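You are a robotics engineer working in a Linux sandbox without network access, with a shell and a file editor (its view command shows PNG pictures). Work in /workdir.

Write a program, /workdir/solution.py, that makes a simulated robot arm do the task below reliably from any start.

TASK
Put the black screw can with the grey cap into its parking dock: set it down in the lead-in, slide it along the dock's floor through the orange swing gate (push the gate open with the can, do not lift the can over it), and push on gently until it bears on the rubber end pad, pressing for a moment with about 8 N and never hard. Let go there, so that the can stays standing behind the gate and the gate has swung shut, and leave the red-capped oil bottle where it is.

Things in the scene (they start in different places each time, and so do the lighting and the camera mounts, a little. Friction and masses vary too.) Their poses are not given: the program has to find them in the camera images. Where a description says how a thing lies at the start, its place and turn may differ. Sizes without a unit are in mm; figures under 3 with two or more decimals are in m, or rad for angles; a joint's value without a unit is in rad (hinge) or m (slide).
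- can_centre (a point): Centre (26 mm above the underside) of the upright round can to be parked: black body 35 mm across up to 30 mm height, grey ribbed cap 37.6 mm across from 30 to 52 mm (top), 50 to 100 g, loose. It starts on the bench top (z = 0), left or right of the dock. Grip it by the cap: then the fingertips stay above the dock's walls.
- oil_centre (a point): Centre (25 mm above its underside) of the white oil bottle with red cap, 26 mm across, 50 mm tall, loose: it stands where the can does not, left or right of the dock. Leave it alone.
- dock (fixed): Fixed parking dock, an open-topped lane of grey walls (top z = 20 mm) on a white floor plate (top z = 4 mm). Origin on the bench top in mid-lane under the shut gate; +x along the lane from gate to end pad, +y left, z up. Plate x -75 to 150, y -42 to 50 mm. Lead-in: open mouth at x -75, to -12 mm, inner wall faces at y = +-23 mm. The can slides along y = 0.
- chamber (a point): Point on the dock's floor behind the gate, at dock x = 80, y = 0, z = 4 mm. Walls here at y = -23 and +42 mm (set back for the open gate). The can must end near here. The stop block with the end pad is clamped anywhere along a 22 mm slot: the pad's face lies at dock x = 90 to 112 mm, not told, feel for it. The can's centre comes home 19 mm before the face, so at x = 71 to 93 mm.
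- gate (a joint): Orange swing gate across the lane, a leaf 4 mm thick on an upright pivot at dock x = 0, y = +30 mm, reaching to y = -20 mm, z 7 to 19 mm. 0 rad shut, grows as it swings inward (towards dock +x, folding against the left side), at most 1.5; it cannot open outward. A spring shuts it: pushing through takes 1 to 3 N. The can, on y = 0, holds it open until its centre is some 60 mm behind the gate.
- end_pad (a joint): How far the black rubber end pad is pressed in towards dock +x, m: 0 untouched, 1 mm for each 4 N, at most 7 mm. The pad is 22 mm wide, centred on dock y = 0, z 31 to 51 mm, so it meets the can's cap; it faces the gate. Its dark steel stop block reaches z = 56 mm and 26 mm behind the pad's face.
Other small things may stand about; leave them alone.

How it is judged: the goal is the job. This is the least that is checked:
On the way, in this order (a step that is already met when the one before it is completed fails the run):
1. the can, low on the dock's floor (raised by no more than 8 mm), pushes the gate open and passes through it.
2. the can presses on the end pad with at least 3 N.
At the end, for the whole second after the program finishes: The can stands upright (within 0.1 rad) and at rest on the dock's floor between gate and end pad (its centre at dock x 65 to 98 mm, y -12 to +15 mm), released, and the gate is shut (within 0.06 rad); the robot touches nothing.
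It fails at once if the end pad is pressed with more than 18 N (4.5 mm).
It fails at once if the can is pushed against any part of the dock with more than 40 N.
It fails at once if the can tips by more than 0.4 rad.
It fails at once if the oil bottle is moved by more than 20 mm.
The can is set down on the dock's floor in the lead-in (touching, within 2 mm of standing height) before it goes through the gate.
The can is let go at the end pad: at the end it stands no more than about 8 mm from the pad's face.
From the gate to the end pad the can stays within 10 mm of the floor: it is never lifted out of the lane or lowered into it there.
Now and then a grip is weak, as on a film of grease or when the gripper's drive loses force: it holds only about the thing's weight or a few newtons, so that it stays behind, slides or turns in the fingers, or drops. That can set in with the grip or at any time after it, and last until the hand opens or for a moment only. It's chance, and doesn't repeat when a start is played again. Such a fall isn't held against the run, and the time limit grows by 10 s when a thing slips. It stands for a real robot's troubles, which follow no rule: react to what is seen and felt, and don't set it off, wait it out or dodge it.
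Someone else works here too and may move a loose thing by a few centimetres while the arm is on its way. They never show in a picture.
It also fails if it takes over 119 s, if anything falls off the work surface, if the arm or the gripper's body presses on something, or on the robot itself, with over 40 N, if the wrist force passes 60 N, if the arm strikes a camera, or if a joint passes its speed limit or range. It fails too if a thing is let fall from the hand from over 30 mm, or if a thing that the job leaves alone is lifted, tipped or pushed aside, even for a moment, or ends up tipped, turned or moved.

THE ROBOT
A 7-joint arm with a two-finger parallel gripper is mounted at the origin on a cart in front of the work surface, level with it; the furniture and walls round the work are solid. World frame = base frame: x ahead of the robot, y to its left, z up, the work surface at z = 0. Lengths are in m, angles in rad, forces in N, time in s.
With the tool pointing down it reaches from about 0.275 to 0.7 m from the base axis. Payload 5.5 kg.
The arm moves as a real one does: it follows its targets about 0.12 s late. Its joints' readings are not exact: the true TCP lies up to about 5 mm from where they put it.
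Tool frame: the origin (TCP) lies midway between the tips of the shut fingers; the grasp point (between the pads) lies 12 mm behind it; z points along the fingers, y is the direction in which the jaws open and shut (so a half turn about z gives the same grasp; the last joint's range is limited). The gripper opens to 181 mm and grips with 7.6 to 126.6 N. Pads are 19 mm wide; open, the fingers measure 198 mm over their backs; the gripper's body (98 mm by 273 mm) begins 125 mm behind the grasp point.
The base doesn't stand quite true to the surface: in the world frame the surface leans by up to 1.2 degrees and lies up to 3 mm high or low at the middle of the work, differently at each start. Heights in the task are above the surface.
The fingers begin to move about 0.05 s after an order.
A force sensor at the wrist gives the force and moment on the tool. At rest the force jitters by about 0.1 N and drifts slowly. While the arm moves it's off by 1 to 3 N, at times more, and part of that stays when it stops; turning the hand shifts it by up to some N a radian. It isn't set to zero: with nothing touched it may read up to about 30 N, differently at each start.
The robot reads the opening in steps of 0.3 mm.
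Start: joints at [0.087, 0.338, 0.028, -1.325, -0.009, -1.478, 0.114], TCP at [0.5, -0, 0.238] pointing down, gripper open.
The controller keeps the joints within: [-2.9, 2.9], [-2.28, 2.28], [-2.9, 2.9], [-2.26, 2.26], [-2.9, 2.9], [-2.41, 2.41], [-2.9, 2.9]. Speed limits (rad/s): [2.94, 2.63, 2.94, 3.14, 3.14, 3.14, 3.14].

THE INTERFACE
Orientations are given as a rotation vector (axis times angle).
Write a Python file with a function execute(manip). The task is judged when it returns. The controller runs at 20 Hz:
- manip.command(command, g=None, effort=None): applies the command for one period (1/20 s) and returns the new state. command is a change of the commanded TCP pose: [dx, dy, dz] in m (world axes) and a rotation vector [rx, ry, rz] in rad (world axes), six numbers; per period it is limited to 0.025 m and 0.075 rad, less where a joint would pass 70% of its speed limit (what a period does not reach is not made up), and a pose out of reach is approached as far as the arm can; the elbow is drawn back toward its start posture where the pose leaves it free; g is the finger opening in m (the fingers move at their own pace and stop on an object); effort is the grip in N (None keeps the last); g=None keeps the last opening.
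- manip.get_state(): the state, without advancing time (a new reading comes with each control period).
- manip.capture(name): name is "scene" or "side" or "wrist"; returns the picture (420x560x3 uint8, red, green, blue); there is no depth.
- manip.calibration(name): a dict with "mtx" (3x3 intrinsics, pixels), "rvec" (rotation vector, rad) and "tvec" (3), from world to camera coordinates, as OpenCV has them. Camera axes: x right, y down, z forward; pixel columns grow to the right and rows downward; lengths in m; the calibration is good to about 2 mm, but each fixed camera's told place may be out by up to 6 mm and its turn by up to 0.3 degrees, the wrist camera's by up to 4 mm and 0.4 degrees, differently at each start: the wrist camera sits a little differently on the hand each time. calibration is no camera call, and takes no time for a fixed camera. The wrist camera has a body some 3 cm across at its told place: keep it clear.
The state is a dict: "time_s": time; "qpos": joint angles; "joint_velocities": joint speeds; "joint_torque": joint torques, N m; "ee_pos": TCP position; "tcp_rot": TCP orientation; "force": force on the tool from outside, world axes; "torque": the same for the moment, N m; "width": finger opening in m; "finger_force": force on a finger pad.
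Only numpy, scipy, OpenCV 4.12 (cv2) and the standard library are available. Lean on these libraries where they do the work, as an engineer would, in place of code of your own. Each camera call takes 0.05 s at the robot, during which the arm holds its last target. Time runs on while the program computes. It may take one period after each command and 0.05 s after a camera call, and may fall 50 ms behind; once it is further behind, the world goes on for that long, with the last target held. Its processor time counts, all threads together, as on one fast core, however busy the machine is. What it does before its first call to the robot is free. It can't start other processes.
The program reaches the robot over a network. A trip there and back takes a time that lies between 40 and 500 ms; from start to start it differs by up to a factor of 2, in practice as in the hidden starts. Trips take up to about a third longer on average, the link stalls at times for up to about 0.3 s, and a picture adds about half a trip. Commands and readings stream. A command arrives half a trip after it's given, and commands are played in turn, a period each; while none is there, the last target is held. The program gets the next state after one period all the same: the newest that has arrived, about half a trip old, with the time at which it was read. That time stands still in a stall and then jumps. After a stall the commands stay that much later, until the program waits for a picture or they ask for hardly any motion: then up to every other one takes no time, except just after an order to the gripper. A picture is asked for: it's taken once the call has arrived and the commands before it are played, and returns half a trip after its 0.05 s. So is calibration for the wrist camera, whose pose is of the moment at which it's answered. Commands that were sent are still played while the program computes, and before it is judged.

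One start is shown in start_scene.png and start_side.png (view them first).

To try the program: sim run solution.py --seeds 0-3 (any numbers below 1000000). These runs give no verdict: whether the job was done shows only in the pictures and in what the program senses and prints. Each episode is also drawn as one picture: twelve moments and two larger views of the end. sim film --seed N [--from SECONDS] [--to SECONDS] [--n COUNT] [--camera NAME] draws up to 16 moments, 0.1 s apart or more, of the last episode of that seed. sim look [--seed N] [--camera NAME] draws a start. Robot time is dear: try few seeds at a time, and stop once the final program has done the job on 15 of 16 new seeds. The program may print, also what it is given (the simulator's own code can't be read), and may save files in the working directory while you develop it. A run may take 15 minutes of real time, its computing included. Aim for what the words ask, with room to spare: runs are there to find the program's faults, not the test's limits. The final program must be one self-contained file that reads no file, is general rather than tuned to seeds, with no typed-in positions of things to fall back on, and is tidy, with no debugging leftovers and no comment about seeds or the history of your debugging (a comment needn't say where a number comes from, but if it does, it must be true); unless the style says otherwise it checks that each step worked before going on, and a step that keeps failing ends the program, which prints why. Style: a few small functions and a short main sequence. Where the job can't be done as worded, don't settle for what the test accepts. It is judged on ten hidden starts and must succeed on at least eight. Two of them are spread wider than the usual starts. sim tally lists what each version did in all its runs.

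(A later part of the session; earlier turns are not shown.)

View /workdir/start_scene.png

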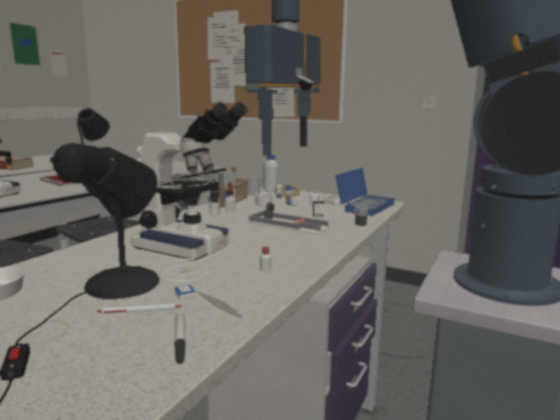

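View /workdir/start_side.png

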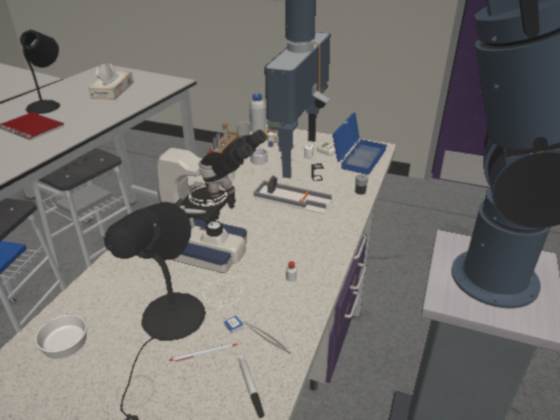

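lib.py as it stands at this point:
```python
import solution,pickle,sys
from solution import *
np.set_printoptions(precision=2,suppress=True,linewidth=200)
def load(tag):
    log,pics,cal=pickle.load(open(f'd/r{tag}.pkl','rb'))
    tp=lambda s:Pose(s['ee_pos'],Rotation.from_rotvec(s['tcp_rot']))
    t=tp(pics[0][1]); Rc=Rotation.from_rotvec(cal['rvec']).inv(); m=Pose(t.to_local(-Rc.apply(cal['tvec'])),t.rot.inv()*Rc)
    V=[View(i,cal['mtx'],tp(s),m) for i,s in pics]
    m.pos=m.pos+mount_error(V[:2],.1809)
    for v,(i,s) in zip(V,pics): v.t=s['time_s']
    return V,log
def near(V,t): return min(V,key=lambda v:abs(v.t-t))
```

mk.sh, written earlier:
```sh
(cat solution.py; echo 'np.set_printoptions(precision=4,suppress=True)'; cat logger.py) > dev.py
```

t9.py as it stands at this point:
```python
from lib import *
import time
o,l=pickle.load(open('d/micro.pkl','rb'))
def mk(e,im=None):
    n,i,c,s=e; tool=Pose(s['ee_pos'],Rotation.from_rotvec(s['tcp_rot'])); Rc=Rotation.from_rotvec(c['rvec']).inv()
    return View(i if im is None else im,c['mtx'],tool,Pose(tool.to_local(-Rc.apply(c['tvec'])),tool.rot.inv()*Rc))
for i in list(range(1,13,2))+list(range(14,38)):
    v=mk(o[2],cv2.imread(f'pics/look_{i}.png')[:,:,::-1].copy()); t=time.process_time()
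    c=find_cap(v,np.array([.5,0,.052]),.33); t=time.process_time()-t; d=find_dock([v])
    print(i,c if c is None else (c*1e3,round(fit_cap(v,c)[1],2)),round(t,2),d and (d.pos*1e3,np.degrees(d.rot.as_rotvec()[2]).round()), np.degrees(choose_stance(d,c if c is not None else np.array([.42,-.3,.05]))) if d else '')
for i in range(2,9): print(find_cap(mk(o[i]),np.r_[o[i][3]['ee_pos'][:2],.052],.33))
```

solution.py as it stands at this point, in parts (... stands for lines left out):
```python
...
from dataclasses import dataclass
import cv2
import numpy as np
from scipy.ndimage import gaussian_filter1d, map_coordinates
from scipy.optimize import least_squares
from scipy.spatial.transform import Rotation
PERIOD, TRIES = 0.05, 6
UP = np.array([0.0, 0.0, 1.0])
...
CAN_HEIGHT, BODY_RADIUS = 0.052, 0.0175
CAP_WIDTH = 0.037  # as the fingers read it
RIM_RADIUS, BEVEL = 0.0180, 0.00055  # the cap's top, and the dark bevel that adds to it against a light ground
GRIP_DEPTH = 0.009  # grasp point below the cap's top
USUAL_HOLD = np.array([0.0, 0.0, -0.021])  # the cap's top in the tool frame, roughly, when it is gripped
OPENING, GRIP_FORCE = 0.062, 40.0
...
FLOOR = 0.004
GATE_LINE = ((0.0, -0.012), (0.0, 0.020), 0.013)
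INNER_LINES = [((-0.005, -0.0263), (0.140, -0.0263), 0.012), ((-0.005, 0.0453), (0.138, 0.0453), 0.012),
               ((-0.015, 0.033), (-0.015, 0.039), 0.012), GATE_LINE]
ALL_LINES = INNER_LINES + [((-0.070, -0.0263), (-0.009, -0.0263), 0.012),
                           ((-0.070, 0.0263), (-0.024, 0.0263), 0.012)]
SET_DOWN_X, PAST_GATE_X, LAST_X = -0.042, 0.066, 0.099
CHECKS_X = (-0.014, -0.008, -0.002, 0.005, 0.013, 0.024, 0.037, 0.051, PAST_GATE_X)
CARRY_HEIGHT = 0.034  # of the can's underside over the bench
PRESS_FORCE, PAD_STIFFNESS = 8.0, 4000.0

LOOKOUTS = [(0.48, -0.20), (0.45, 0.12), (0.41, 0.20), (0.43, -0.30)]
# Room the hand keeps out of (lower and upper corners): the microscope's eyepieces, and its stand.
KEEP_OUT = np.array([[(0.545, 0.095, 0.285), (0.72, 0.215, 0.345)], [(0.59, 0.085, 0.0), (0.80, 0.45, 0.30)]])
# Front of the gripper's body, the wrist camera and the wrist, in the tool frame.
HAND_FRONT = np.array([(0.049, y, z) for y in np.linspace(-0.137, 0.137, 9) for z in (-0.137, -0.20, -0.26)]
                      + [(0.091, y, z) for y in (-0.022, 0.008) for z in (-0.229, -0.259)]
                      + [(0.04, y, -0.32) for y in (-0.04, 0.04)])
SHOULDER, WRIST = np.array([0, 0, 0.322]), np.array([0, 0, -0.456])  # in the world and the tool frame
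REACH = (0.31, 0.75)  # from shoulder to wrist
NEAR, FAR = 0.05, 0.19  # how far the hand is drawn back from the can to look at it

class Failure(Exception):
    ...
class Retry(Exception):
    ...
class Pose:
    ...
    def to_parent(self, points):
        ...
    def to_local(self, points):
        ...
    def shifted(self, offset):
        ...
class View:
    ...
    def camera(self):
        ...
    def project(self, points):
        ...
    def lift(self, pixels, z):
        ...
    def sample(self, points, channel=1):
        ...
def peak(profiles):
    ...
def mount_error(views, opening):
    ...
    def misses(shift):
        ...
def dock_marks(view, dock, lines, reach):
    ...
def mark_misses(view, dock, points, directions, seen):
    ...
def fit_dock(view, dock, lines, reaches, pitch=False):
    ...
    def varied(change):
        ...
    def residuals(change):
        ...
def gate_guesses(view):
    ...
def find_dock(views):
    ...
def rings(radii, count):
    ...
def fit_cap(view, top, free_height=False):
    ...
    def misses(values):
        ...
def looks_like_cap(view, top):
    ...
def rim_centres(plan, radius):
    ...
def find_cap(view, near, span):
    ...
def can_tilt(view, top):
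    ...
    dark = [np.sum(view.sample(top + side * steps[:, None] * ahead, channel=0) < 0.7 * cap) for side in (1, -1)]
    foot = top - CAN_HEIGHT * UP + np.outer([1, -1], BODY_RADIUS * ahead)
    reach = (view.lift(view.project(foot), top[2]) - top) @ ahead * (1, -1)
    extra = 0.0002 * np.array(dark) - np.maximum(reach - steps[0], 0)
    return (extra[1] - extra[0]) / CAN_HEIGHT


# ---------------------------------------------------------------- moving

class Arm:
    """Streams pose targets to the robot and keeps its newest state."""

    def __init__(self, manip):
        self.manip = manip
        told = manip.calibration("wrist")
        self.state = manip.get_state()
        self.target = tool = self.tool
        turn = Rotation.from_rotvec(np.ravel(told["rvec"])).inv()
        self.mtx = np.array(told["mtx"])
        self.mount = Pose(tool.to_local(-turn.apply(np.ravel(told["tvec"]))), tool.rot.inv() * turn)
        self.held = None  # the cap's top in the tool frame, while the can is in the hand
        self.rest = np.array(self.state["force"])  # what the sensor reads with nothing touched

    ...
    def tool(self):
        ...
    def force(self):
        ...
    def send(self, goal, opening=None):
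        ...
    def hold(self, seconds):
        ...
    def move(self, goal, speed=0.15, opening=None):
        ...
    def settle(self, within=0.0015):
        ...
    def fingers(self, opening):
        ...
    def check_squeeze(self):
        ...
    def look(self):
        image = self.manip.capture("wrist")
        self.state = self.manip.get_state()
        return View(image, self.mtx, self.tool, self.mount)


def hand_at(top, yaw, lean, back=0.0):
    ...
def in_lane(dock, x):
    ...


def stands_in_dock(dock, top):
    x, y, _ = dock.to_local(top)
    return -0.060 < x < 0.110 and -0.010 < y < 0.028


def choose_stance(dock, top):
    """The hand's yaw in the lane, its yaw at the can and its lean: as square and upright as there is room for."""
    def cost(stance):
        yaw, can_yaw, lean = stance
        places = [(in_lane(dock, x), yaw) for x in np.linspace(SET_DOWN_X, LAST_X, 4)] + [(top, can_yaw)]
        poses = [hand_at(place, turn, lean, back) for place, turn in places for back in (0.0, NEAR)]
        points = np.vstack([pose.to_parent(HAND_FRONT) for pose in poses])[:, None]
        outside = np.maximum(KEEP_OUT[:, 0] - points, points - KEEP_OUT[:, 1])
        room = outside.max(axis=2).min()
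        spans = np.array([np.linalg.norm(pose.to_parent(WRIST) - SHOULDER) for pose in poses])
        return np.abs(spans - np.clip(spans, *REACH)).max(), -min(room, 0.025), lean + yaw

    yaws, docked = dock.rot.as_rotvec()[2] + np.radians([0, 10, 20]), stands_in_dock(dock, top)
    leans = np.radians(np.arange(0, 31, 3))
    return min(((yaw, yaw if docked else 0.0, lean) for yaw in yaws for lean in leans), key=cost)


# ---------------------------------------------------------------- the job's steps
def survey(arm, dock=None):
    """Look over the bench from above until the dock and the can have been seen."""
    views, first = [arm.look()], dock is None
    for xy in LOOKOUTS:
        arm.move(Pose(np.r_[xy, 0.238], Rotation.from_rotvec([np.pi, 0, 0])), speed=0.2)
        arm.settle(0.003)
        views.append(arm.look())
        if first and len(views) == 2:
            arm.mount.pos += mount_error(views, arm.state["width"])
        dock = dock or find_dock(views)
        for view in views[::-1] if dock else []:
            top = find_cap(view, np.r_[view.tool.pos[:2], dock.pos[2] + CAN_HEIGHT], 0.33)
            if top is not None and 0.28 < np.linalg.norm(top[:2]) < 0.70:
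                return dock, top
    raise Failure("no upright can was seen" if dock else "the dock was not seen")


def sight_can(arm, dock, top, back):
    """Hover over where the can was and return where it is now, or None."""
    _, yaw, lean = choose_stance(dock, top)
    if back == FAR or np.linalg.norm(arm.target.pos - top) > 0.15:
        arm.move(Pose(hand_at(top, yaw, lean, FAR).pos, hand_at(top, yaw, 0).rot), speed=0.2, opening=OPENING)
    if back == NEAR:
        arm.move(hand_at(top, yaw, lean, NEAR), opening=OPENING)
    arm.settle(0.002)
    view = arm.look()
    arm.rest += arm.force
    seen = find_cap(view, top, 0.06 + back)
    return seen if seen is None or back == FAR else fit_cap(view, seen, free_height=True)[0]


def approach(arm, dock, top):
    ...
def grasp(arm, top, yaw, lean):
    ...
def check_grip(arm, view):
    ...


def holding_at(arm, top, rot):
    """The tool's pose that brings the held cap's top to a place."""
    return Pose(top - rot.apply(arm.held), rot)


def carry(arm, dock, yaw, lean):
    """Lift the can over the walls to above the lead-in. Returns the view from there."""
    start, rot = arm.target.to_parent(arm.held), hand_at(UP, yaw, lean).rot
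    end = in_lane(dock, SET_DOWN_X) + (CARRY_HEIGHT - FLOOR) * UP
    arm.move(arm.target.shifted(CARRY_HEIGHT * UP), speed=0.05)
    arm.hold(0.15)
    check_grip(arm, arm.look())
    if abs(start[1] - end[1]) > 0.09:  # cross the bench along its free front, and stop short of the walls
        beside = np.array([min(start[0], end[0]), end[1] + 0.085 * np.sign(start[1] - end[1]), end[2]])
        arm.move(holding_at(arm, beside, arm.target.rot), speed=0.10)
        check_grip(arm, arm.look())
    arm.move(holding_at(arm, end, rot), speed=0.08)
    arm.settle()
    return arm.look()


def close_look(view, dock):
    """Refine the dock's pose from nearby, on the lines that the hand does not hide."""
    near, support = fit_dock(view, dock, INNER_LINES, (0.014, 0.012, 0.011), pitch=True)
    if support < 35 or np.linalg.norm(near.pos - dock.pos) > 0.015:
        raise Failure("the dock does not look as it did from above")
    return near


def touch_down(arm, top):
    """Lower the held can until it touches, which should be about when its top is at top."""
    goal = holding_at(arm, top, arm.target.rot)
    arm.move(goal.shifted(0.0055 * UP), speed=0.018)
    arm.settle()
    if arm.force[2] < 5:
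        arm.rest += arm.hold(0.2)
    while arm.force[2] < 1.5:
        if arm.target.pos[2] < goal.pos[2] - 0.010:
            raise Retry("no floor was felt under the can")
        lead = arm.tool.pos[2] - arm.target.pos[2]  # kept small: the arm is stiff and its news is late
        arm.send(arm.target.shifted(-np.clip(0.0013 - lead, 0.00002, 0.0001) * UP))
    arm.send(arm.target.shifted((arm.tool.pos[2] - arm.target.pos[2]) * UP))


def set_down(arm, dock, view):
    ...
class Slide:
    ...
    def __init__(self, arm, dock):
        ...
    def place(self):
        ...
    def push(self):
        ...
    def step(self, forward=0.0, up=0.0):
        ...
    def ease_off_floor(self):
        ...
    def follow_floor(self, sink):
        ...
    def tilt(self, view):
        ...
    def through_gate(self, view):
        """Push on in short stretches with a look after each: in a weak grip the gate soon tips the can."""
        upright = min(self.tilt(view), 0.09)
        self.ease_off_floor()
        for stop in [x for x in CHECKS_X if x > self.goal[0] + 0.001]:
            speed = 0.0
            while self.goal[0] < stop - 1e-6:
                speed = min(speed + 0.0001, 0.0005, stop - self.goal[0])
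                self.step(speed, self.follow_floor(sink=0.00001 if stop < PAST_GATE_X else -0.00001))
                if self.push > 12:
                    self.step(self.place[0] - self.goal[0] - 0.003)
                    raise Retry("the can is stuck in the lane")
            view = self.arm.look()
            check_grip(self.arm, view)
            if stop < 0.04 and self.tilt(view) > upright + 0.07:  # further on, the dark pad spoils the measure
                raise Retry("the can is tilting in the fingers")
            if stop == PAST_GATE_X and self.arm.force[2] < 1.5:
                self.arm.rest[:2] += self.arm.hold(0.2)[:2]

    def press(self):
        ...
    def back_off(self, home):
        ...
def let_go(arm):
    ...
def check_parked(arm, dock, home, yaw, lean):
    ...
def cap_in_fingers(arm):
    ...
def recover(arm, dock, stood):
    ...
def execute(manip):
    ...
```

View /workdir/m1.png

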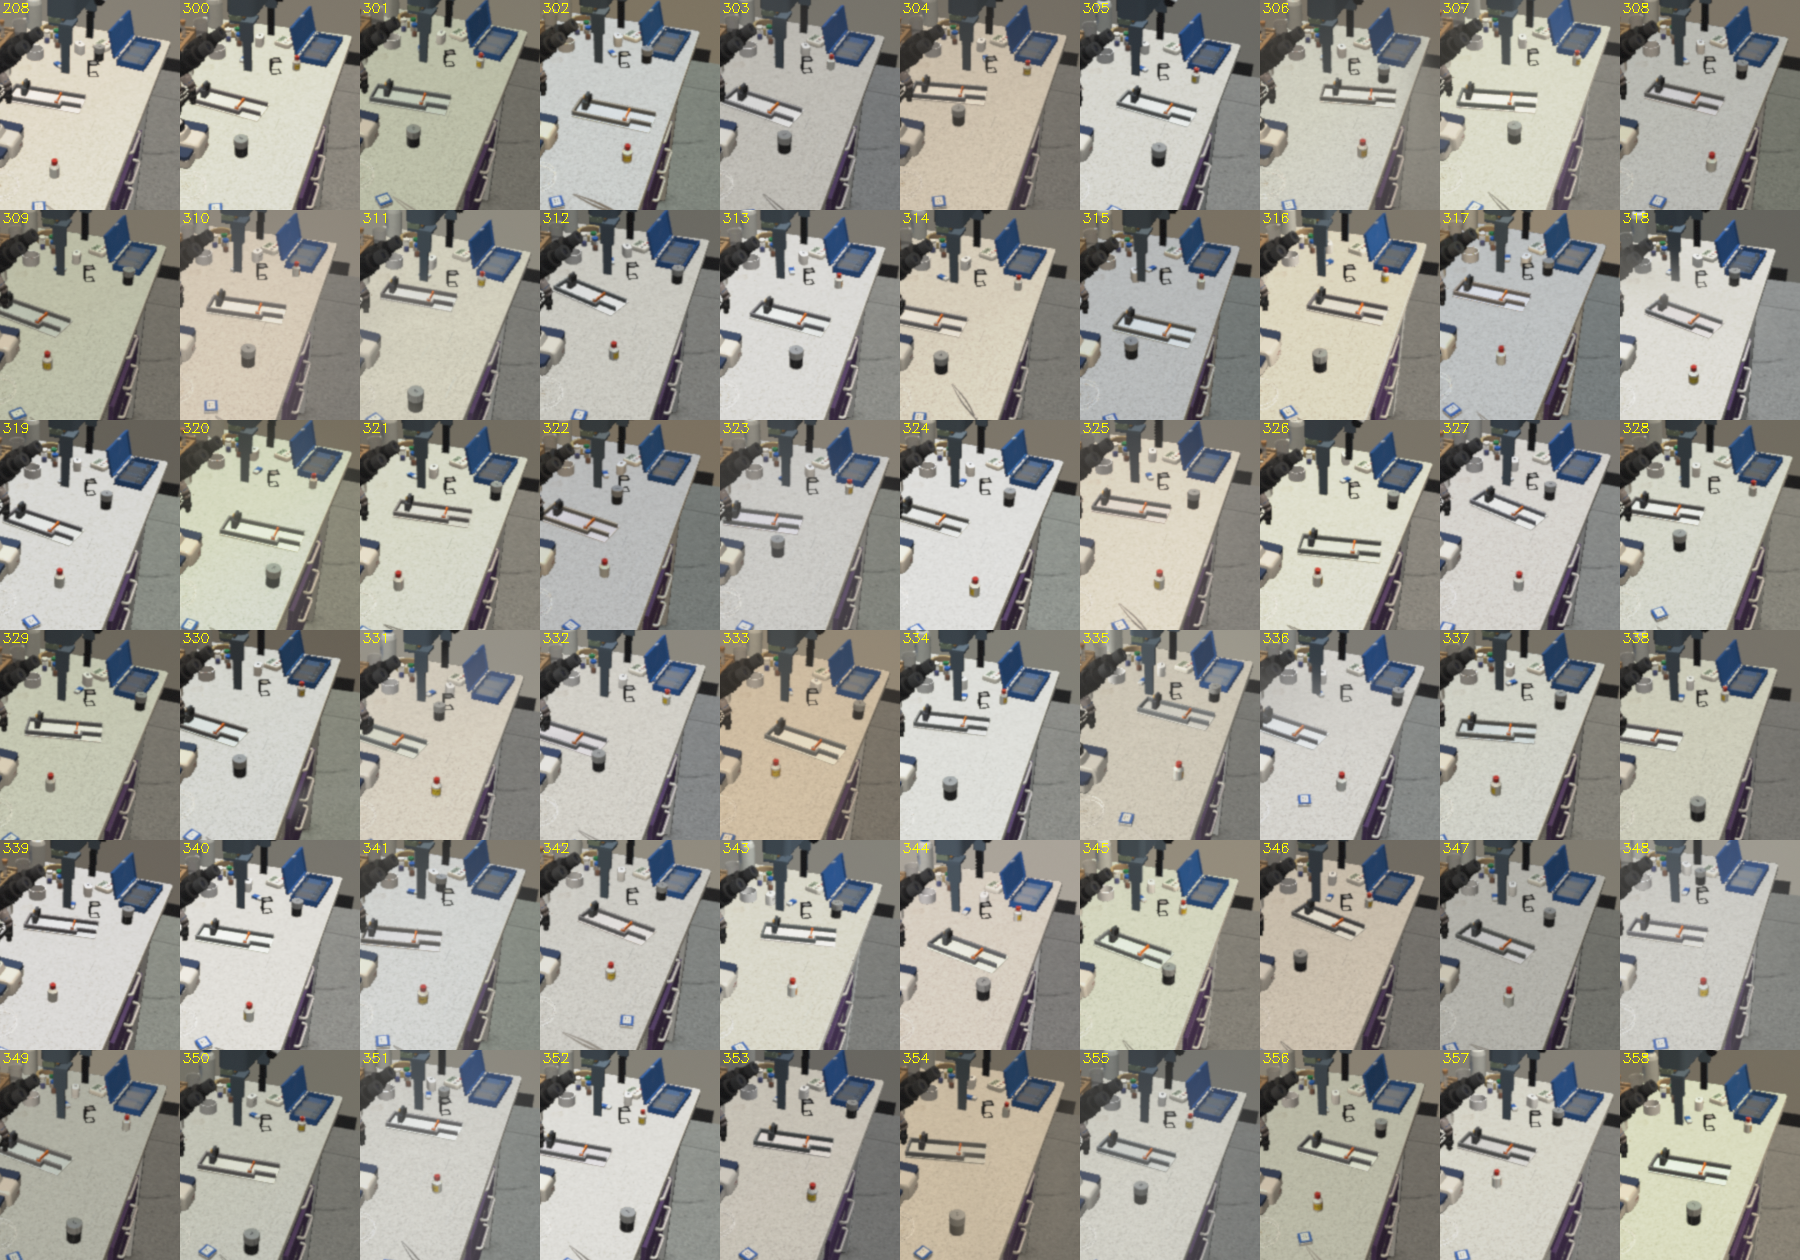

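```bash
cd /workdir; python3 - <<'E'
from lib import *
o=pickle.load(open(sorted(__import__('glob').glob('d/e*.pkl'))[0],'rb'))
V,_=load('06574'); W,_=load('77408')
print([(round(v.t),v.tool.pos) for v in V[:3]+W[:3]])
cv2.imwrite('m1.png',np.hstack([cv2.resize(v.image[:320,280:,::-1],None,fx=2,fy=2) for v in (V[1],V[2],V[3])]))
E
```

View /workdir/m1.png

```text
[(1, array([0.5 , 0.  , 0.24])), (3, array([ 0.48, -0.2 ,  0.24])), (6, array([ 0.44, -0.33,  0.08])), (1, array([0.5 , 0.  , 0.24])), (3, array([ 0.48, -0.2 ,  0.24])), (6, array([ 0.4 , -0.28,  0.08]))]
```

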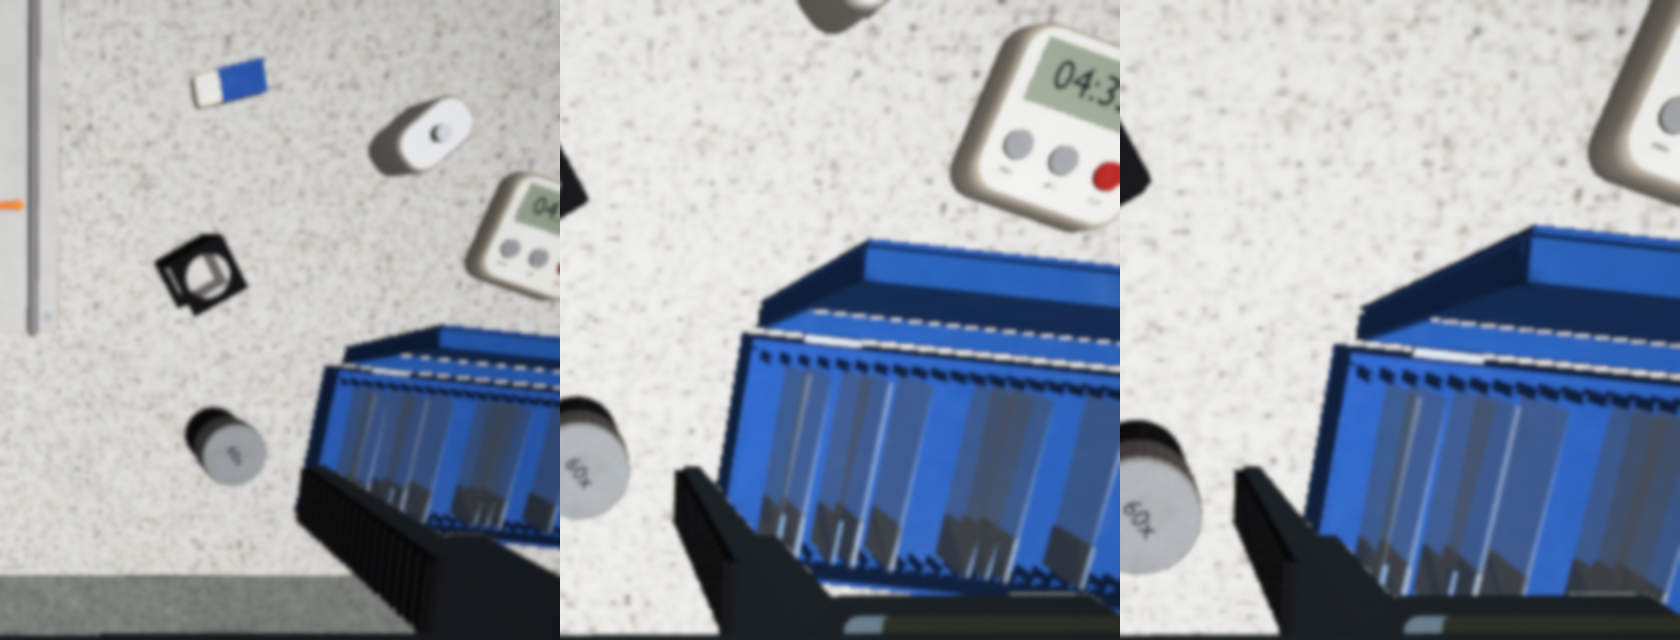

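```bash
cd /workdir; python3 - <<'E'
from lib import *
V,_=load('06574')
for n,px in (('top',[(442,325),(310,240),(415,226)]),('hinge',[(345,347),(202,302),(242,308)])):
    r=least_squares(lambda p:np.concatenate([v.project(p)-(280+u/2,w/2) for v,(u,w) in zip(V[1:4],px)]),[.5,-.4,.05]); print(n,r.x*1e3,r.fun)
E
python3 - <<'E'
exec(open('ed.py').read())
rep("CARRY_HEIGHT = 0.034  # of the can's underside over the bench","CARRY_LOW, CARRY_HIGH = 0.034, 0.120  # the can's underside over the bench: to clear the walls, or other things")
between("# Room the hand keeps","SHOULDER",'''# Room the hand keeps out of (lower and upper corners): the microscope's eyepieces, its stand, the slide case's lid.
KEEP_OUT = np.array([[(0.545, 0.095, 0.285), (0.72, 0.215, 0.345)], [(0.59, 0.085, 0.0), (0.80, 0.45, 0.30)],
                     [(0.47, -0.63, 0.0), (0.525, -0.40, 0.11)]])
# Points on the gripper's body, the wrist camera, the wrist and the open fingers, in the tool frame.
HAND = np.array([(0.049, y, z) for y in np.linspace(-0.137, 0.137, 9) for z in (-0.137, -0.20, -0.26)]
                + [(0.091, y, z) for y in (-0.022, 0.008) for z in (-0.229, -0.259)]
                + [(0.04, y, -0.32) for y in (-0.04, 0.04)]
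                + [(-0.012, y, z) for y in (-0.045, 0.045) for z in (-0.04, -0.06, -0.08)])
''')
rep("HAND_FRONT","HAND")
rep("room = outside.max(axis=2).min()","cramped = np.sum(np.maximum(0.025 - outside.max(axis=2).min(axis=0), 0) ** 2)")
rep("-min(room, 0.025), lean + yaw","cramped, lean + yaw")
rep('''

# ---------------------------------------------------------------- moving''','''

def route_is_clear(views, start, end):
    """Whether the bench is bare along a straight route: no spot above it is dark in every view that shows it."""
    way = (end - start)[:2]
    length = np.linalg.norm(way)
    ahead, left = np.r_[way, 0] / length, np.r_[-way[1], way[0], 0] / length
    along, across, height = np.meshgrid(np.arange(0.035, length + 0.025, 0.004), np.arange(-0.03, 0.031, 0.004),
                                        (-0.022, -0.012, -0.002))
    spots = start + np.c_[along.ravel(), across.ravel(), height.ravel()] @ np.array([ahead, left, UP])
    light = [view.sample(spots, channel=0) / np.median(view.image[:220, :, 0]) for view in views]
    return np.sum(np.fmax.reduce(light) < 0.4) < 8


# ---------------------------------------------------------------- moving''')
rep('''while the can is in the hand
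''','''while the can is in the hand
        self.overviews = []  # views of the bench taken with an empty hand
''')
rep('''        return View(image, self.mtx, self.tool, self.mount)
''','''        view = View(image, self.mtx, self.tool, self.mount)
        if self.state["width"] > OPENING - 0.005:
            self.overviews.append(view)
        return view
''')
between("def carry","def close_look",'''def carry(arm, dock, yaw, lean):
    """Lift the can over the walls to above the lead-in, low unless something is in the way. Returns the view there."""
    start, rot = arm.target.to_parent(arm.held), hand_at(UP, yaw, lean).rot
    end = in_lane(dock, SET_DOWN_X) + (CARRY_LOW - FLOOR) * UP
    beside = np.array([min(start[0], end[0]), end[1] + 0.085 * np.sign(start[1] - end[1]), end[2]])
    far = abs(start[1] - end[1]) > 0.09
    extra = 0.0 if not far or route_is_clear(arm.overviews, start, beside) else CARRY_HIGH - CARRY_LOW
    arm.move(arm.target.shifted(CARRY_LOW * UP), speed=0.05)
    arm.hold(0.15)
    check_grip(arm, arm.look())
    if extra:
        arm.move(arm.target.shifted(extra * UP), speed=0.10)
        arm.move(holding_at(arm, beside + extra * UP, arm.target.rot), speed=0.12)
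        arm.move(holding_at(arm, end + extra * UP, rot), speed=0.12)
    elif far:  # cross the bench along its free front, and check the grip again short of the walls
        arm.move(holding_at(arm, beside, arm.target.rot), speed=0.10)
        check_grip(arm, arm.look())
    arm.move(holding_at(arm, end, rot), speed=0.08)
    arm.settle()
    return arm.look()


''')
save()
E
cat > t12.py <<'E'
from lib import *
import glob
for f in sorted(glob.glob('d/r*.pkl')):
    tag=f[3:8]; V,log=load(tag); d=find_dock(V[:2]); pics=pickle.load(open(f,'rb'))[1]
    h=[i for i,(im,s) in enumerate(pics) if s['width']<.04][0]
    start=V[h].tool.to_parent(USUAL_HOLD); end=in_lane(d,SET_DOWN_X)
    def clear(start,V):
        beside=np.array([min(start[0], end[0]), end[1] + 0.085 * np.sign(start[1] - end[1]), end[2]]); return route_is_clear(V,start,beside)
    print(tag,start*1e3,end*1e3,clear(start,V[:h]),np.degrees(choose_stance(d,start)),'| behind loupe:',[bool(clear(np.array([x,y,start[2]]),V[:2])) for x,y in((.555,-.445),(.55,-.40),(.48,-.35))],np.degrees(choose_stance(d,np.array([.555,-.43,.05]))))
E
python3 t12.py; awk 'length>120' solution.py
```

```text
top [ 523.03 -401.16  112.16] [ 0.48  0.6   0.27 -0.76 -0.4   0.32]
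hinge [ 500.06 -400.19   13.47] [-0.09  0.63  0.3  -0.3  -0.2  -0.09]
00792 [400.69 147.43  49.4 ] [460.02  10.33  53.63] True [ 1.23  0.   21.  ] | behind loupe: [False, False, True] [-18.77   0.     0.  ]
06203 [492.89  74.15  53.01] [ 456.39 -146.01   54.63] True [13.45  0.   18.  ] | behind loupe: [False, False, True] [13.45  0.    0.  ]
06574 [ 441.11 -328.57   43.74] [ 541.21 -186.33   51.58] True [0.55 0.   0.  ] | behind loupe: [False, False, False] [0.55 0.   0.  ]
35225 [ 442.9  -323.71   53.1 ] [ 498.13 -148.29   55.67] True [-8.21  0.    0.  ] | behind loupe: [False, False, True] [-8.21  0.    0.  ]
42050 [ 394.28 -288.27   49.56] [ 498.15 -192.02   52.57] True [-18.89   0.     0.  ] | behind loupe: [False, False, True] [-18.89   0.     0.  ]
43299 [ 432.06 -304.33   48.21] [579.65 -71.96  49.9 ] True [ 5.62  0.   27.  ] | behind loupe: [False, False, False] [-4.38  0.    3.  ]
43357 [524.25  96.97  53.47] [ 556.53 -104.64   48.82] True [-17.52   0.    24.  ] | behind loupe: [False, False, True] [-17.52   0.     0.  ]
63769 [ 390.49 -316.33   50.67] [ 545.76 -107.48   48.68] True [-15.84   0.     0.  ] | behind loupe: [False, False, True] [-15.84   0.     0.  ]
72917 [ 445.83 -250.39   51.91] [494.83 -30.12  56.51] True [ 2.81  0.   27.  ] | behind loupe: [False, False, True] [-17.19   0.     0.  ]
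77408 [ 393.59 -283.69   43.52] [ 473.3  -221.57   49.75] True [9.29 0.   0.  ] | behind loupe: [False, False, True] [9.29 0.   0.  ]
81393 [ 414.25 -349.67   40.38] [ 469.69 -137.77   49.12] True [-9.74  0.    0.  ] | behind loupe: [False, False, True] [-9.74  0.    0.  ]
82786 [492.86 192.97  51.49] [ 506.35 -135.36   55.17] True [-2.35  0.   18.  ] | behind loupe: [False, False, True] [-2.35  0.    0.  ]
84654 [454.63 107.6   51.23] [ 476.93 -108.53   51.38] True [-15.81   0.     9.  ] | behind loupe: [False, False, True] [-15.81   0.     0.  ]
```

```bash
cd /workdir; python3 - <<'E'
exec(open('ed.py').read())
rep("[(0.47, -0.63, 0.0), (0.525, -0.40, 0.11)]","[(0.49, -0.63, 0.0), (0.525, -0.40, 0.115)]")
between("def choose_stance","    yaws, docked",'''def crowding(poses):
    """How badly the hand lacks 25 mm of room at these poses; 0 if it has that much."""
    points = np.vstack([pose.to_parent(HAND) for pose in poses])[:, None]
    room = np.maximum(KEEP_OUT[:, 0] - points, points - KEEP_OUT[:, 1]).max(axis=2).min(axis=0)
    return np.sum(np.maximum(0.025 - room, 0) ** 2)


def choose_stance(dock, top):
    """The hand's yaw in the lane, its yaw at the can and its lean: as square and upright as there is room for."""
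    def cost(stance):
        yaw, can_yaw, lean = stance
        at_can = [hand_at(top, can_yaw, lean, back) for back in (0.0, NEAR)]
        in_dock = [hand_at(in_lane(dock, x), yaw, lean, back)
                   for x in np.linspace(SET_DOWN_X, LAST_X, 4) for back in (0.0, NEAR)]
        spans = np.array([np.linalg.norm(pose.to_parent(WRIST) - SHOULDER) for pose in at_can + in_dock])
        return np.abs(spans - np.clip(spans, *REACH)).max(), crowding(at_can), crowding(in_dock), lean + yaw

''')
between("    extra = 0.0 if","def close_look",'''    high = far and not route_is_clear(arm.overviews, start, beside)
    regrip = far and choose_stance(dock, beside - CARRY_LOW * UP)[2] > lean + 0.15
    rise = (CARRY_HIGH - CARRY_LOW) * UP
    arm.move(arm.target.shifted(CARRY_LOW * UP), speed=0.05)
    arm.hold(0.15)
    check_grip(arm, arm.look())
    if high:
        arm.move(arm.target.shifted(rise), speed=0.10)
        arm.move(holding_at(arm, beside + rise, arm.target.rot), speed=0.12)
    if high and not regrip:
        arm.move(holding_at(arm, end + rise, rot), speed=0.12)
    elif far:  # cross the bench along its free front, and check the grip again short of the walls
        arm.move(holding_at(arm, beside, arm.target.rot), speed=0.10)
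        if regrip:
            raise Retry("the hand has to lean further in the dock than it could at the can")
        check_grip(arm, arm.look())
    arm.move(holding_at(arm, end, rot), speed=0.08)
    arm.settle()
    return arm.look()


''')
rep("    arm.hold(0.2)\n    arm.held = cap_in","    arm.hold(0.5)\n    arm.held = cap_in")
save()
E
python3 t12.py | cut -c1-200; python3 - <<'E'
from lib import *
import subprocess
o,l=pickle.load(open('d/micro.pkl','rb'))
def mk(e,im):
    n,i,c,s=e; tool=Pose(s['ee_pos'],Rotation.from_rotvec(s['tcp_rot'])); Rc=Rotation.from_rotvec(c['rvec']).inv()
    return View(im,c['mtx'],tool,Pose(tool.to_local(-Rc.apply(c['tvec'])),tool.rot.inv()*Rc))
for s in (208,302,341,348,351,327,342,357):
    f=subprocess.run(['sim','look','--seed',str(s),'--camera','wrist'],capture_output=True,text=True).stdout.split()[1]
    d=find_dock([mk(o[2],cv2.imread(f)[:,:,::-1].copy())]); print(s,d and (d.pos,np.degrees(choose_stance(d,np.array([.5,-.2,.05])))))
E
```

```text
00792 [400.69 147.43  49.4 ] [460.02  10.33  53.63] True [ 1.23  0.   21.  ] | behind loupe: [False, False, True] [-18.77   0.     0.  ]
06203 [492.89  74.15  53.01] [ 456.39 -146.01   54.63] True [13.45  0.   18.  ] | behind loupe: [False, False, True] [13.45  0.    0.  ]
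06574 [ 441.11 -328.57   43.74] [ 541.21 -186.33   51.58] True [0.55 0.   0.  ] | behind loupe: [False, False, False] [0.55 0.   0.  ]
35225 [ 442.9  -323.71   53.1 ] [ 498.13 -148.29   55.67] True [-8.21  0.    0.  ] | behind loupe: [False, False, True] [-8.21  0.    0.  ]
42050 [ 394.28 -288.27   49.56] [ 498.15 -192.02   52.57] True [-18.89   0.     0.  ] | behind loupe: [False, False, True] [-18.89   0.     0.  ]
43299 [ 432.06 -304.33   48.21] [579.65 -71.96  49.9 ] True [ 5.62  0.   27.  ] | behind loupe: [False, False, False] [-4.38  0.    3.  ]
43357 [524.25  96.97  53.47] [ 556.53 -104.64   48.82] True [-17.52   0.    24.  ] | behind loupe: [False, False, True] [-17.52   0.     0.  ]
63769 [ 390.49 -316.33   50.67] [ 545.76 -107.48   48.68] True [-15.84   0.     0.  ] | behind loupe: [False, False, True] [-15.84   0.     0.  ]
72917 [ 445.83 -250.39   51.91] [494.83 -30.12  56.51] True [ 2.81  0.   27.  ] | behind loupe: [False, False, True] [-17.19   0.     0.  ]
77408 [ 393.59 -283.69   43.52] [ 473.3  -221.57   49.75] True [9.29 0.   0.  ] | behind loupe: [False, False, True] [9.29 0.   0.  ]
81393 [ 414.25 -349.67   40.38] [ 469.69 -137.77   49.12] True [-9.74  0.    0.  ] | behind loupe: [False, False, True] [-9.74  0.    0.  ]
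82786 [492.86 192.97  51.49] [ 506.35 -135.36   55.17] True [-2.35  0.   18.  ] | behind loupe: [False, False, True] [-2.35  0.    0.  ]
84654 [454.63 107.6   51.23] [ 476.93 -108.53   51.38] True [-15.81   0.     9.  ] | behind loupe: [False, False, True] [-15.81   0.     0.  ]
208 (array([ 0.59, -0.13, -0.  ]), array([3.47, 0.  , 0.  ]))
302 (array([ 0.45, -0.03, -0.01]), array([ 8.77,  0.  , 15.  ]))
341 (array([ 0.57, -0.08, -0.  ]), array([31.33,  0.  , 24.  ]))
348 (array([ 0.55, -0.11, -0.01]), array([1.62, 0.  , 0.  ]))
351 (array([ 0.55, -0.21, -0.  ]), array([-1.37, -1.37,  0.  ]))
327 (array([ 0.53, -0.14, -0.01]), array([-15.22,   0.  ,   0.  ]))
342 (array([ 0.51, -0.15, -0.  ]), array([-13.15,   0.  ,   0.  ]))
357 (array([ 0.56, -0.11, -0.  ]), array([-3.3,  0. ,  0. ]))
```

```bash
cd /workdir; for s in 208 302 341 351 327; do sim run solution.py --seeds $s; done
```

```text
seed 208: ran (56.22 s, 0.2 s of it while the program computed)
  peaks (forces smoothed over 0.04 s; joint_speed as a share of its limit): {'wrist_N': 15.18, 'joint_speed': 0.36}
  printed:
    Met the pad at dock x = 74 mm and pressed it with up to 8.0 N.
    The can is parked at dock x = 75, y = -1 mm and the gate is shut.
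seed 208 drawn, picture: /workdir/pics/film_42_208.png
1 run
seed 302: ran (63.86 s, 0.2 s of it while the program computed)
  peaks (forces smoothed over 0.04 s; joint_speed as a share of its limit): {'wrist_N': 22.44, 'joint_speed': 0.32}; upsets: ['can was moved 35 mm at 4.3 s']
  printed:
    Met the pad at dock x = 90 mm and pressed it with up to 7.9 N.
    The can is parked at dock x = 89, y = -1 mm and the gate is shut.
seed 302 drawn, picture: /workdir/pics/film_43_302.png
1 run
seed 341: ran (15.52 s, 0.97 s of it while the program computed)
  peaks (forces smoothed over 0.04 s; joint_speed as a share of its limit): {'wrist_N': 2.83, 'joint_speed': 0.25}
  printed:
    Stopped: no upright can was seen
seed 341 drawn, picture: /workdir/pics/film_44_341.png
1 run
seed 351: ran (63.35 s, 0.19 s of it while the program computed)
  peaks (forces smoothed over 0.04 s; joint_speed as a share of its limit): {'wrist_N': 12.37, 'joint_speed': 0.34}; upsets: ['can was moved 26 mm at 6.0 s']
  printed:
    Met the pad at dock x = 80 mm and pressed it with up to 8.0 N.
    The can is parked at dock x = 81, y = 0 mm and the gate is shut.
seed 351 drawn, picture: /workdir/pics/film_45_351.png
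1 run
seed 327: ran (52.08 s, 0.19 s of it while the program computed)
  peaks (forces smoothed over 0.04 s; joint_speed as a share of its limit): {'wrist_N': 22.08, 'joint_speed': 0.19}; upsets: ['can was moved 25 mm at 1.8 s']
  printed:
    Met the pad at dock x = 76 mm and pressed it with up to 7.8 N.
    The can is parked at dock x = 76, y = 1 mm and the gate is shut.
seed 327 drawn, picture: /workdir/pics/film_46_327.png
1 run
```

```bash
cd /workdir; python3 - <<'E'
exec(open('ed.py').read())
rep("0.28 < np.linalg.norm(top[:2]) < 0.70","0.28 < np.linalg.norm(top[:2]) < 0.76")
rep("0.034, 0.120","0.034, 0.075")
rep('''        at_can = [hand_at(top, can_yaw, lean, back) for back in (0.0, NEAR)]
''','''        at_can = [hand_at(place, can_yaw, lean, back)
                  for place in np.linspace(top, [top[0], aside, top[2]], 5) for back in (0.0, NEAR)]
''')
rep("for pose in at_can + in_dock])","for pose in at_can[:2] + in_dock])")
rep('''    yaws, docked =''','''    aside = beside_lead_in(dock, top)[1]
    yaws, docked =''')
rep('''def crowding(''','''def beside_lead_in(dock, top):
    """Where a can carried from top waits, clear of the walls, before it crosses them; top itself if that is near."""
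    x, y, z = in_lane(dock, SET_DOWN_X)
    if abs(top[1] - y) < 0.09:
        return top
    return np.array([min(top[0], x), y + 0.085 * np.sign(top[1] - y), z - FLOOR])


def crowding(''')
between("    beside = np.array([min(start","def close_look",'''    beside = beside_lead_in(dock, start) + CARRY_LOW * UP
    far = abs(beside[1] - start[1]) > 0.001
    high = far and not route_is_clear(arm.overviews, start, beside)
    regrip = far and choose_stance(dock, beside - CARRY_LOW * UP)[2] > lean + 0.15
    rise = (CARRY_HIGH - CARRY_LOW) * UP
    arm.move(arm.target.shifted(CARRY_LOW * UP), speed=0.05)
    arm.hold(0.15)
    check_grip(arm, arm.look())
    if high:
        arm.move(arm.target.shifted(rise), speed=0.06)
        arm.move(holding_at(arm, np.r_[start[0], beside[1:]] + rise, arm.target.rot), speed=0.10)
    if high and not regrip:
        arm.move(holding_at(arm, end + rise, rot), speed=0.10)
    elif far:
        arm.move(holding_at(arm, beside, arm.target.rot), speed=0.10)
        if regrip:
            raise Retry("the hand has to lean further in the dock than it could at the can")
        check_grip(arm, arm.look())
    arm.move(holding_at(arm, end, rot), speed=0.08)
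    arm.settle()
    return arm.look()


''')
rep('''        arm.move(Pose(hand_at(top, yaw, lean, FAR).pos, hand_at(top, yaw, 0).rot), speed=0.2, opening=OPENING)
''','''        above = hand_at(top, yaw, lean, FAR).pos
        highest = np.sqrt(max(REACH[1] ** 2 - above[:2] @ above[:2], 0)) + SHOULDER[2] + WRIST[2]
        above[2] = min(above[2], max(highest, 0.135))
        arm.move(Pose(above, hand_at(top, yaw, 0).rot), speed=0.2, opening=OPENING)
''')
save()
E
python3 t12.py | cut -c1-90; python3 - <<'E'
from lib import *
import time
V,_=load('06574'); d=find_dock(V[:2]); t=time.process_time()
for c in ([.52,.26,.05],[.56,.1,.05],[.55,-.445,.05],[.5,-.36,.05],[.58,-.19,.05]): print(c,np.degrees(choose_stance(d,np.array(c))))
print((time.process_time()-t)/5)
E
awk 'length>120' solution.py; sh mk.sh; sim run dev.py --seeds 341
```

```text
00792 [400.69 147.43  49.4 ] [460.02  10.33  53.63] True [ 1.23  0.   21.  ] | behind loup
06203 [492.89  74.15  53.01] [ 456.39 -146.01   54.63] True [13.45  0.   18.  ] | behind l
06574 [ 441.11 -328.57   43.74] [ 541.21 -186.33   51.58] True [0.55 0.   0.  ] | behind l
35225 [ 442.9  -323.71   53.1 ] [ 498.13 -148.29   55.67] True [-8.21  0.    0.  ] | behin
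42050 [ 394.28 -288.27   49.56] [ 498.15 -192.02   52.57] True [-18.89   0.     0.  ] | be
43299 [ 432.06 -304.33   48.21] [579.65 -71.96  49.9 ] True [ 5.62  0.   27.  ] | behind l
43357 [524.25  96.97  53.47] [ 556.53 -104.64   48.82] True [-17.52   0.    24.  ] | behin
63769 [ 390.49 -316.33   50.67] [ 545.76 -107.48   48.68] True [-15.84   0.     0.  ] | be
72917 [ 445.83 -250.39   51.91] [494.83 -30.12  56.51] True [ 2.81  0.   27.  ] | behind l
77408 [ 393.59 -283.69   43.52] [ 473.3  -221.57   49.75] True [9.29 0.   0.  ] | behind l
81393 [ 414.25 -349.67   40.38] [ 469.69 -137.77   49.12] True [-9.74  0.    0.  ] | behin
82786 [492.86 192.97  51.49] [ 506.35 -135.36   55.17] True [-2.35  0.   18.  ] | behind l
84654 [454.63 107.6   51.23] [ 476.93 -108.53   51.38] True [-15.81   0.     9.  ] | behin
[0.52, 0.26, 0.05] [ 0.55  0.   24.  ]
[0.56, 0.1, 0.05] [ 0.55  0.   30.  ]
[0.55, -0.445, 0.05] [0.55 0.   0.  ]
[0.5, -0.36, 0.05] [ 0.55  0.   30.  ]
[0.58, -0.19, 0.05] [0.55 0.55 0.  ]
0.013997910000000013
seed 341: ran (75.33 s, 0.26 s of it while the program computed)
  peaks (forces smoothed over 0.04 s; joint_speed as a share of its limit): {'wrist_N': 15.48, 'joint_speed': 0.38}; upsets: ['can was moved 29 mm at 4.8 s']
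  printed:
    Trying again at 17 s: the hand has to lean further in the dock than it could at the can
    Met the pad at dock x = 91 mm and pressed it with up to 8.2 N.
    The can is parked at dock x = 92, y = -1 mm and the gate is shut.
    tag 02059
seed 341 drawn, picture: /workdir/pics/film_47_341.png
1 run
```

```bash
cd /workdir; sim run solution.py --seeds 400-415 | grep -v -e drawn -e printed: | sed 's/(forces smoothed.*limit)//'; python3 - <<'E'
import cv2,glob,numpy as np
im=[cv2.resize(cv2.imread(sorted(glob.glob(f'pics/film_*_{s}.png'))[-1])[675:1010,:600],None,fx=.75,fy=.75,interpolation=cv2.INTER_AREA) for s in range(400,416)]
cv2.imwrite('m1.png',np.vstack([np.hstack(im[i:i+4]) for i in range(0,16,4)]))
E
```

View /workdir/m1.png

```text
seed 400: ran (62.33 s, 0.32 s of it while the program computed)
  peaks : {'wrist_N': 20.61, 'joint_speed': 0.43}
    Met the pad at dock x = 86 mm and pressed it with up to 8.0 N.
    The can is parked at dock x = 85, y = -1 mm and the gate is shut.
seed 401: ran (68.98 s, 0.23 s of it while the program computed)
  peaks : {'wrist_N': 12.24, 'joint_speed': 0.2}; upsets: ['can was moved 19 mm at 5.5 s']
    Trying again at 12 s: the grip has weakened
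    Met the pad at dock x = 90 mm and pressed it with up to 7.9 N.
    The can is parked at dock x = 91, y = -1 mm and the gate is shut.
seed 402: ran (52.38 s, 0.23 s of it while the program computed)
  peaks : {'wrist_N': 13.35, 'joint_speed': 0.34}; upsets: ['can was moved 20 mm at 1.5 s']
    Met the pad at dock x = 74 mm and pressed it with up to 8.5 N.
    The can is parked at dock x = 74, y = -1 mm and the gate is shut.
seed 403: ran (67.02 s, 0.47 s of it while the program computed)
  peaks : {'wrist_N': 22.47, 'joint_speed': 0.22}; upsets: ['can was moved 28 mm at 7.9 s']
    Trying again at 15 s: the grip has weakened
    Met the pad at dock x = 80 mm and pressed it with up to 8.0 N.
    The can is parked at dock x = 79, y = -1 mm and the gate is shut.
seed 404: stopped at 9.28 s: the force at the wrist passed 60 N (9.28 s, 0.23 s of it while the program computed)
  peaks : {'wrist_N': 67.84, 'joint_speed': 0.4}; upsets: ['can was moved 27 mm at 5.1 s']
seed 405: ran (67.53 s, 0.37 s of it while the program computed)
  peaks : {'wrist_N': 16.61, 'joint_speed': 0.22}
    Met the pad at dock x = 90 mm and pressed it with up to 8.1 N.
    The can is parked at dock x = 90, y = -1 mm and the gate is shut.
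seed 406: ran (61.18 s, 0.28 s of it while the program computed)
  peaks : {'wrist_N': 25.87, 'joint_speed': 0.23}
    Met the pad at dock x = 71 mm and pressed it with up to 8.3 N.
    The can is parked at dock x = 72, y = 0 mm and the gate is shut.
seed 407: ran (53.34 s, 0.21 s of it while the program computed)
  peaks : {'wrist_N': 19.62, 'joint_speed': 0.2}
    Met the pad at dock x = 91 mm and pressed it with up to 8.0 N.
    The can is parked at dock x = 91, y = -1 mm and the gate is shut.
seed 408: ran (56.33 s, 0.28 s of it while the program computed)
  peaks : {'wrist_N': 23.32, 'joint_speed': 0.23}; upsets: ['can was moved 26 mm at 2.0 s']
    Met the pad at dock x = 82 mm and pressed it with up to 8.1 N.
    The can is parked at dock x = 83, y = 0 mm and the gate is shut.
seed 409: ran (69.48 s, 0.23 s of it while the program computed)
  peaks : {'wrist_N': 14.36, 'joint_speed': 0.2}
    Trying again at 10 s: the grip has weakened
    Met the pad at dock x = 88 mm and pressed it with up to 8.2 N.
    The can is parked at dock x = 89, y = -1 mm and the gate is shut.
seed 410: ran (51.56 s, 0.32 s of it while the program computed)
  peaks : {'wrist_N': 18.4, 'joint_speed': 0.2}
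    Met the pad at dock x = 84 mm and pressed it with up to 7.8 N.
    The can is parked at dock x = 84, y = -1 mm and the gate is shut.
seed 411: ran (68.14 s, 0.26 s of it while the program computed)
  peaks : {'wrist_N': 23.87, 'joint_speed': 0.42}; upsets: ['can was moved 29 mm at 6.1 s']
    Trying again at 18 s: the can moved in the fingers
    Met the pad at dock x = 73 mm and pressed it with up to 7.9 N.
    The can is parked at dock x = 71, y = -1 mm and the gate is shut.
seed 412: ran (55.97 s, 0.25 s of it while the program computed)
  peaks : {'wrist_N': 14.27, 'joint_speed': 0.2}
    Met the pad at dock x = 78 mm and pressed it with up to 8.1 N.
    The can is parked at dock x = 78, y = 0 mm and the gate is shut.
seed 413: ran (51.74 s, 0.25 s of it while the program computed)
  peaks : {'wrist_N': 15.25, 'joint_speed': 0.23}; upsets: ['can was moved 29 mm at 3.7 s']
    Met the pad at dock x = 73 mm and pressed it with up to 7.8 N.
    The can is parked at dock x = 74, y = -1 mm and the gate is shut.
seed 414: ran (57.41 s, 0.3 s of it while the program computed)
  peaks : {'wrist_N': 13.83, 'joint_speed': 0.68}
    Met the pad at dock x = 88 mm and pressed it with up to 8.1 N.
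    The can is parked at dock x = 88, y = -0 mm and the gate is shut.
seed 415: ran (51.95 s, 0.29 s of it while the program computed)
  peaks : {'wrist_N': 28.51, 'joint_speed': 0.42}
    Met the pad at dock x = 78 mm and pressed it with up to 7.8 N.
    The can is parked at dock x = 77, y = -1 mm and the gate is shut.
16 run
```

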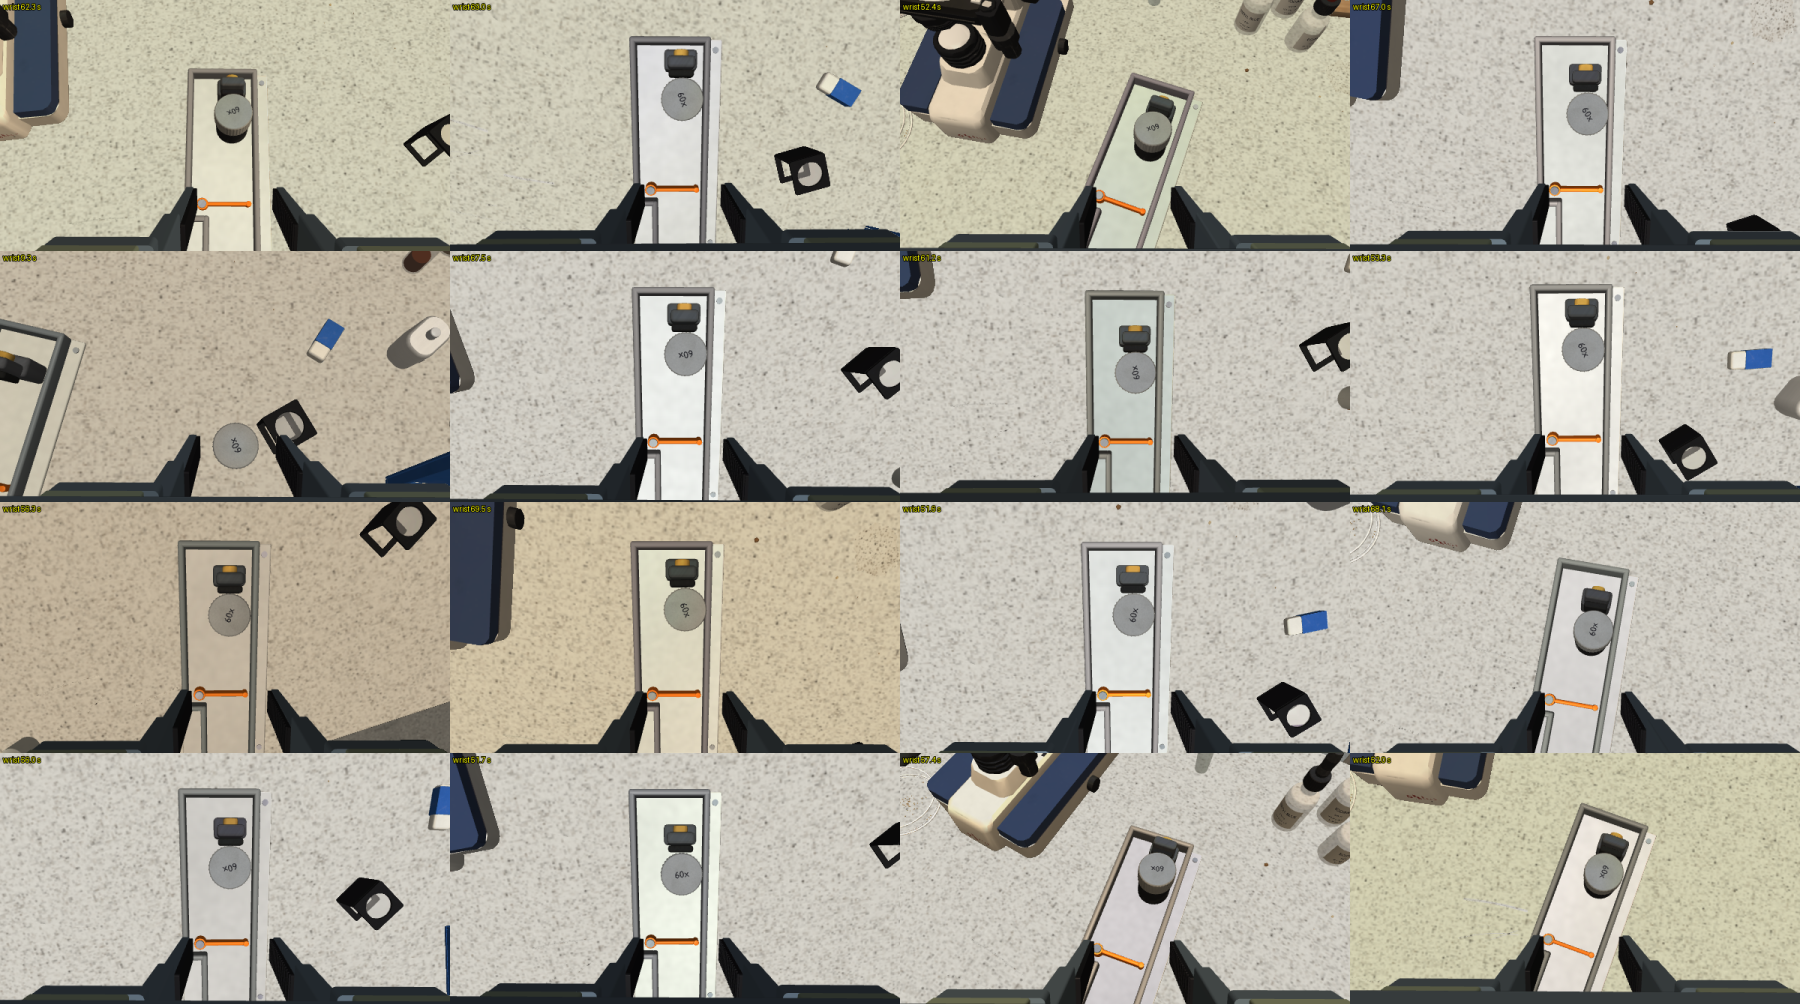

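```bash
cd /workdir; grep -n -i -E "seed|DEV|debug|open\(|pickle" solution.py; rm -rf dev*.py t[0-9]*.py explore.py vis.py mot.py logger.py inject.py ed.py lib.py plot.py show.py mk.sh lk.txt m1.png m2.png d __pycache__; sim tally | tail -12; ls; tail -28 solution.py
```

```text
version 7, dev.py: 4 runs, on seeds 15-18; peak wrist force 24 N, highest fall 0 mm, largest shift of a thing to be left alone 0 mm
version 8, dev.py: 6 runs, on seeds 100-105; peak wrist force 60 N, highest fall 0 mm, largest shift of a thing to be left alone 0 mm
version 9, dev2.py: 1 runs, on seeds 104; peak wrist force 63 N, highest fall 18 mm, largest shift of a thing to be left alone 0 mm
version 10, dev2.py: 1 runs, on seeds 101; peak wrist force 45 N, highest fall 0 mm, largest shift of a thing to be left alone 0 mm
version 11, dev2.py: 1 runs, on seeds 106; peak wrist force 61 N, highest fall 0 mm, largest shift of a thing to be left alone 0 mm
version 12, dev2.py: 1 runs, on seeds 104; peak wrist force 20 N, highest fall 18 mm, largest shift of a thing to be left alone 0 mm
version 13, dev2.py: 1 runs, on seeds 101; peak wrist force 17 N, highest fall 0 mm, largest shift of a thing to be left alone 0 mm
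version 14, dev2.py: 1 runs, on seeds 106; peak wrist force 16 N, highest fall 0 mm, largest shift of a thing to be left alone 0 mm
version 15, solution.py: 16 runs, on seeds 200-215; peak wrist force 38 N, highest fall 12 mm, largest shift of a thing to be left alone 0 mm
version 16, solution.py: 5 runs, on seeds 208,302,327,341,351; peak wrist force 22 N, highest fall 0 mm, largest shift of a thing to be left alone 0 mm
version 17, dev.py: 1 runs, on seeds 341; peak wrist force 16 N, highest fall 0 mm, largest shift of a thing to be left alone 0 mm
version 18, solution.py as it stands: 16 runs, on seeds 400-415; peak wrist force 68 N, highest fall 0 mm, largest shift of a thing to be left alone 0 mm
pics
solution.py
start_scene.png
start_side.png
    return top


def execute(manip):
    arm = Arm(manip)
    try:
        dock, top = survey(arm)
        for _ in range(TRIES):
            try:
                top = approach(arm, dock, top)
                yaw, can_yaw, lean = choose_stance(dock, top)
                view = grasp(arm, top, can_yaw, lean)
                if not stands_in_dock(dock, top):
                    view = carry(arm, dock, yaw, lean)
                    dock = close_look(view, dock)
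                    set_down(arm, dock, view)
                slide = Slide(arm, dock)
                slide.through_gate(view)
                home = slide.press()
                let_go(arm)
                check_parked(arm, dock, home, yaw, lean)
                return
            except Retry as trouble:
                print(f"Trying again at {arm.state['time_s']:.0f} s:", trouble)
                top = recover(arm, dock, top)
        raise Failure(f"{TRIES} tries failed")
    except (Failure, Retry) as trouble:
        print("Stopped:", trouble)
```

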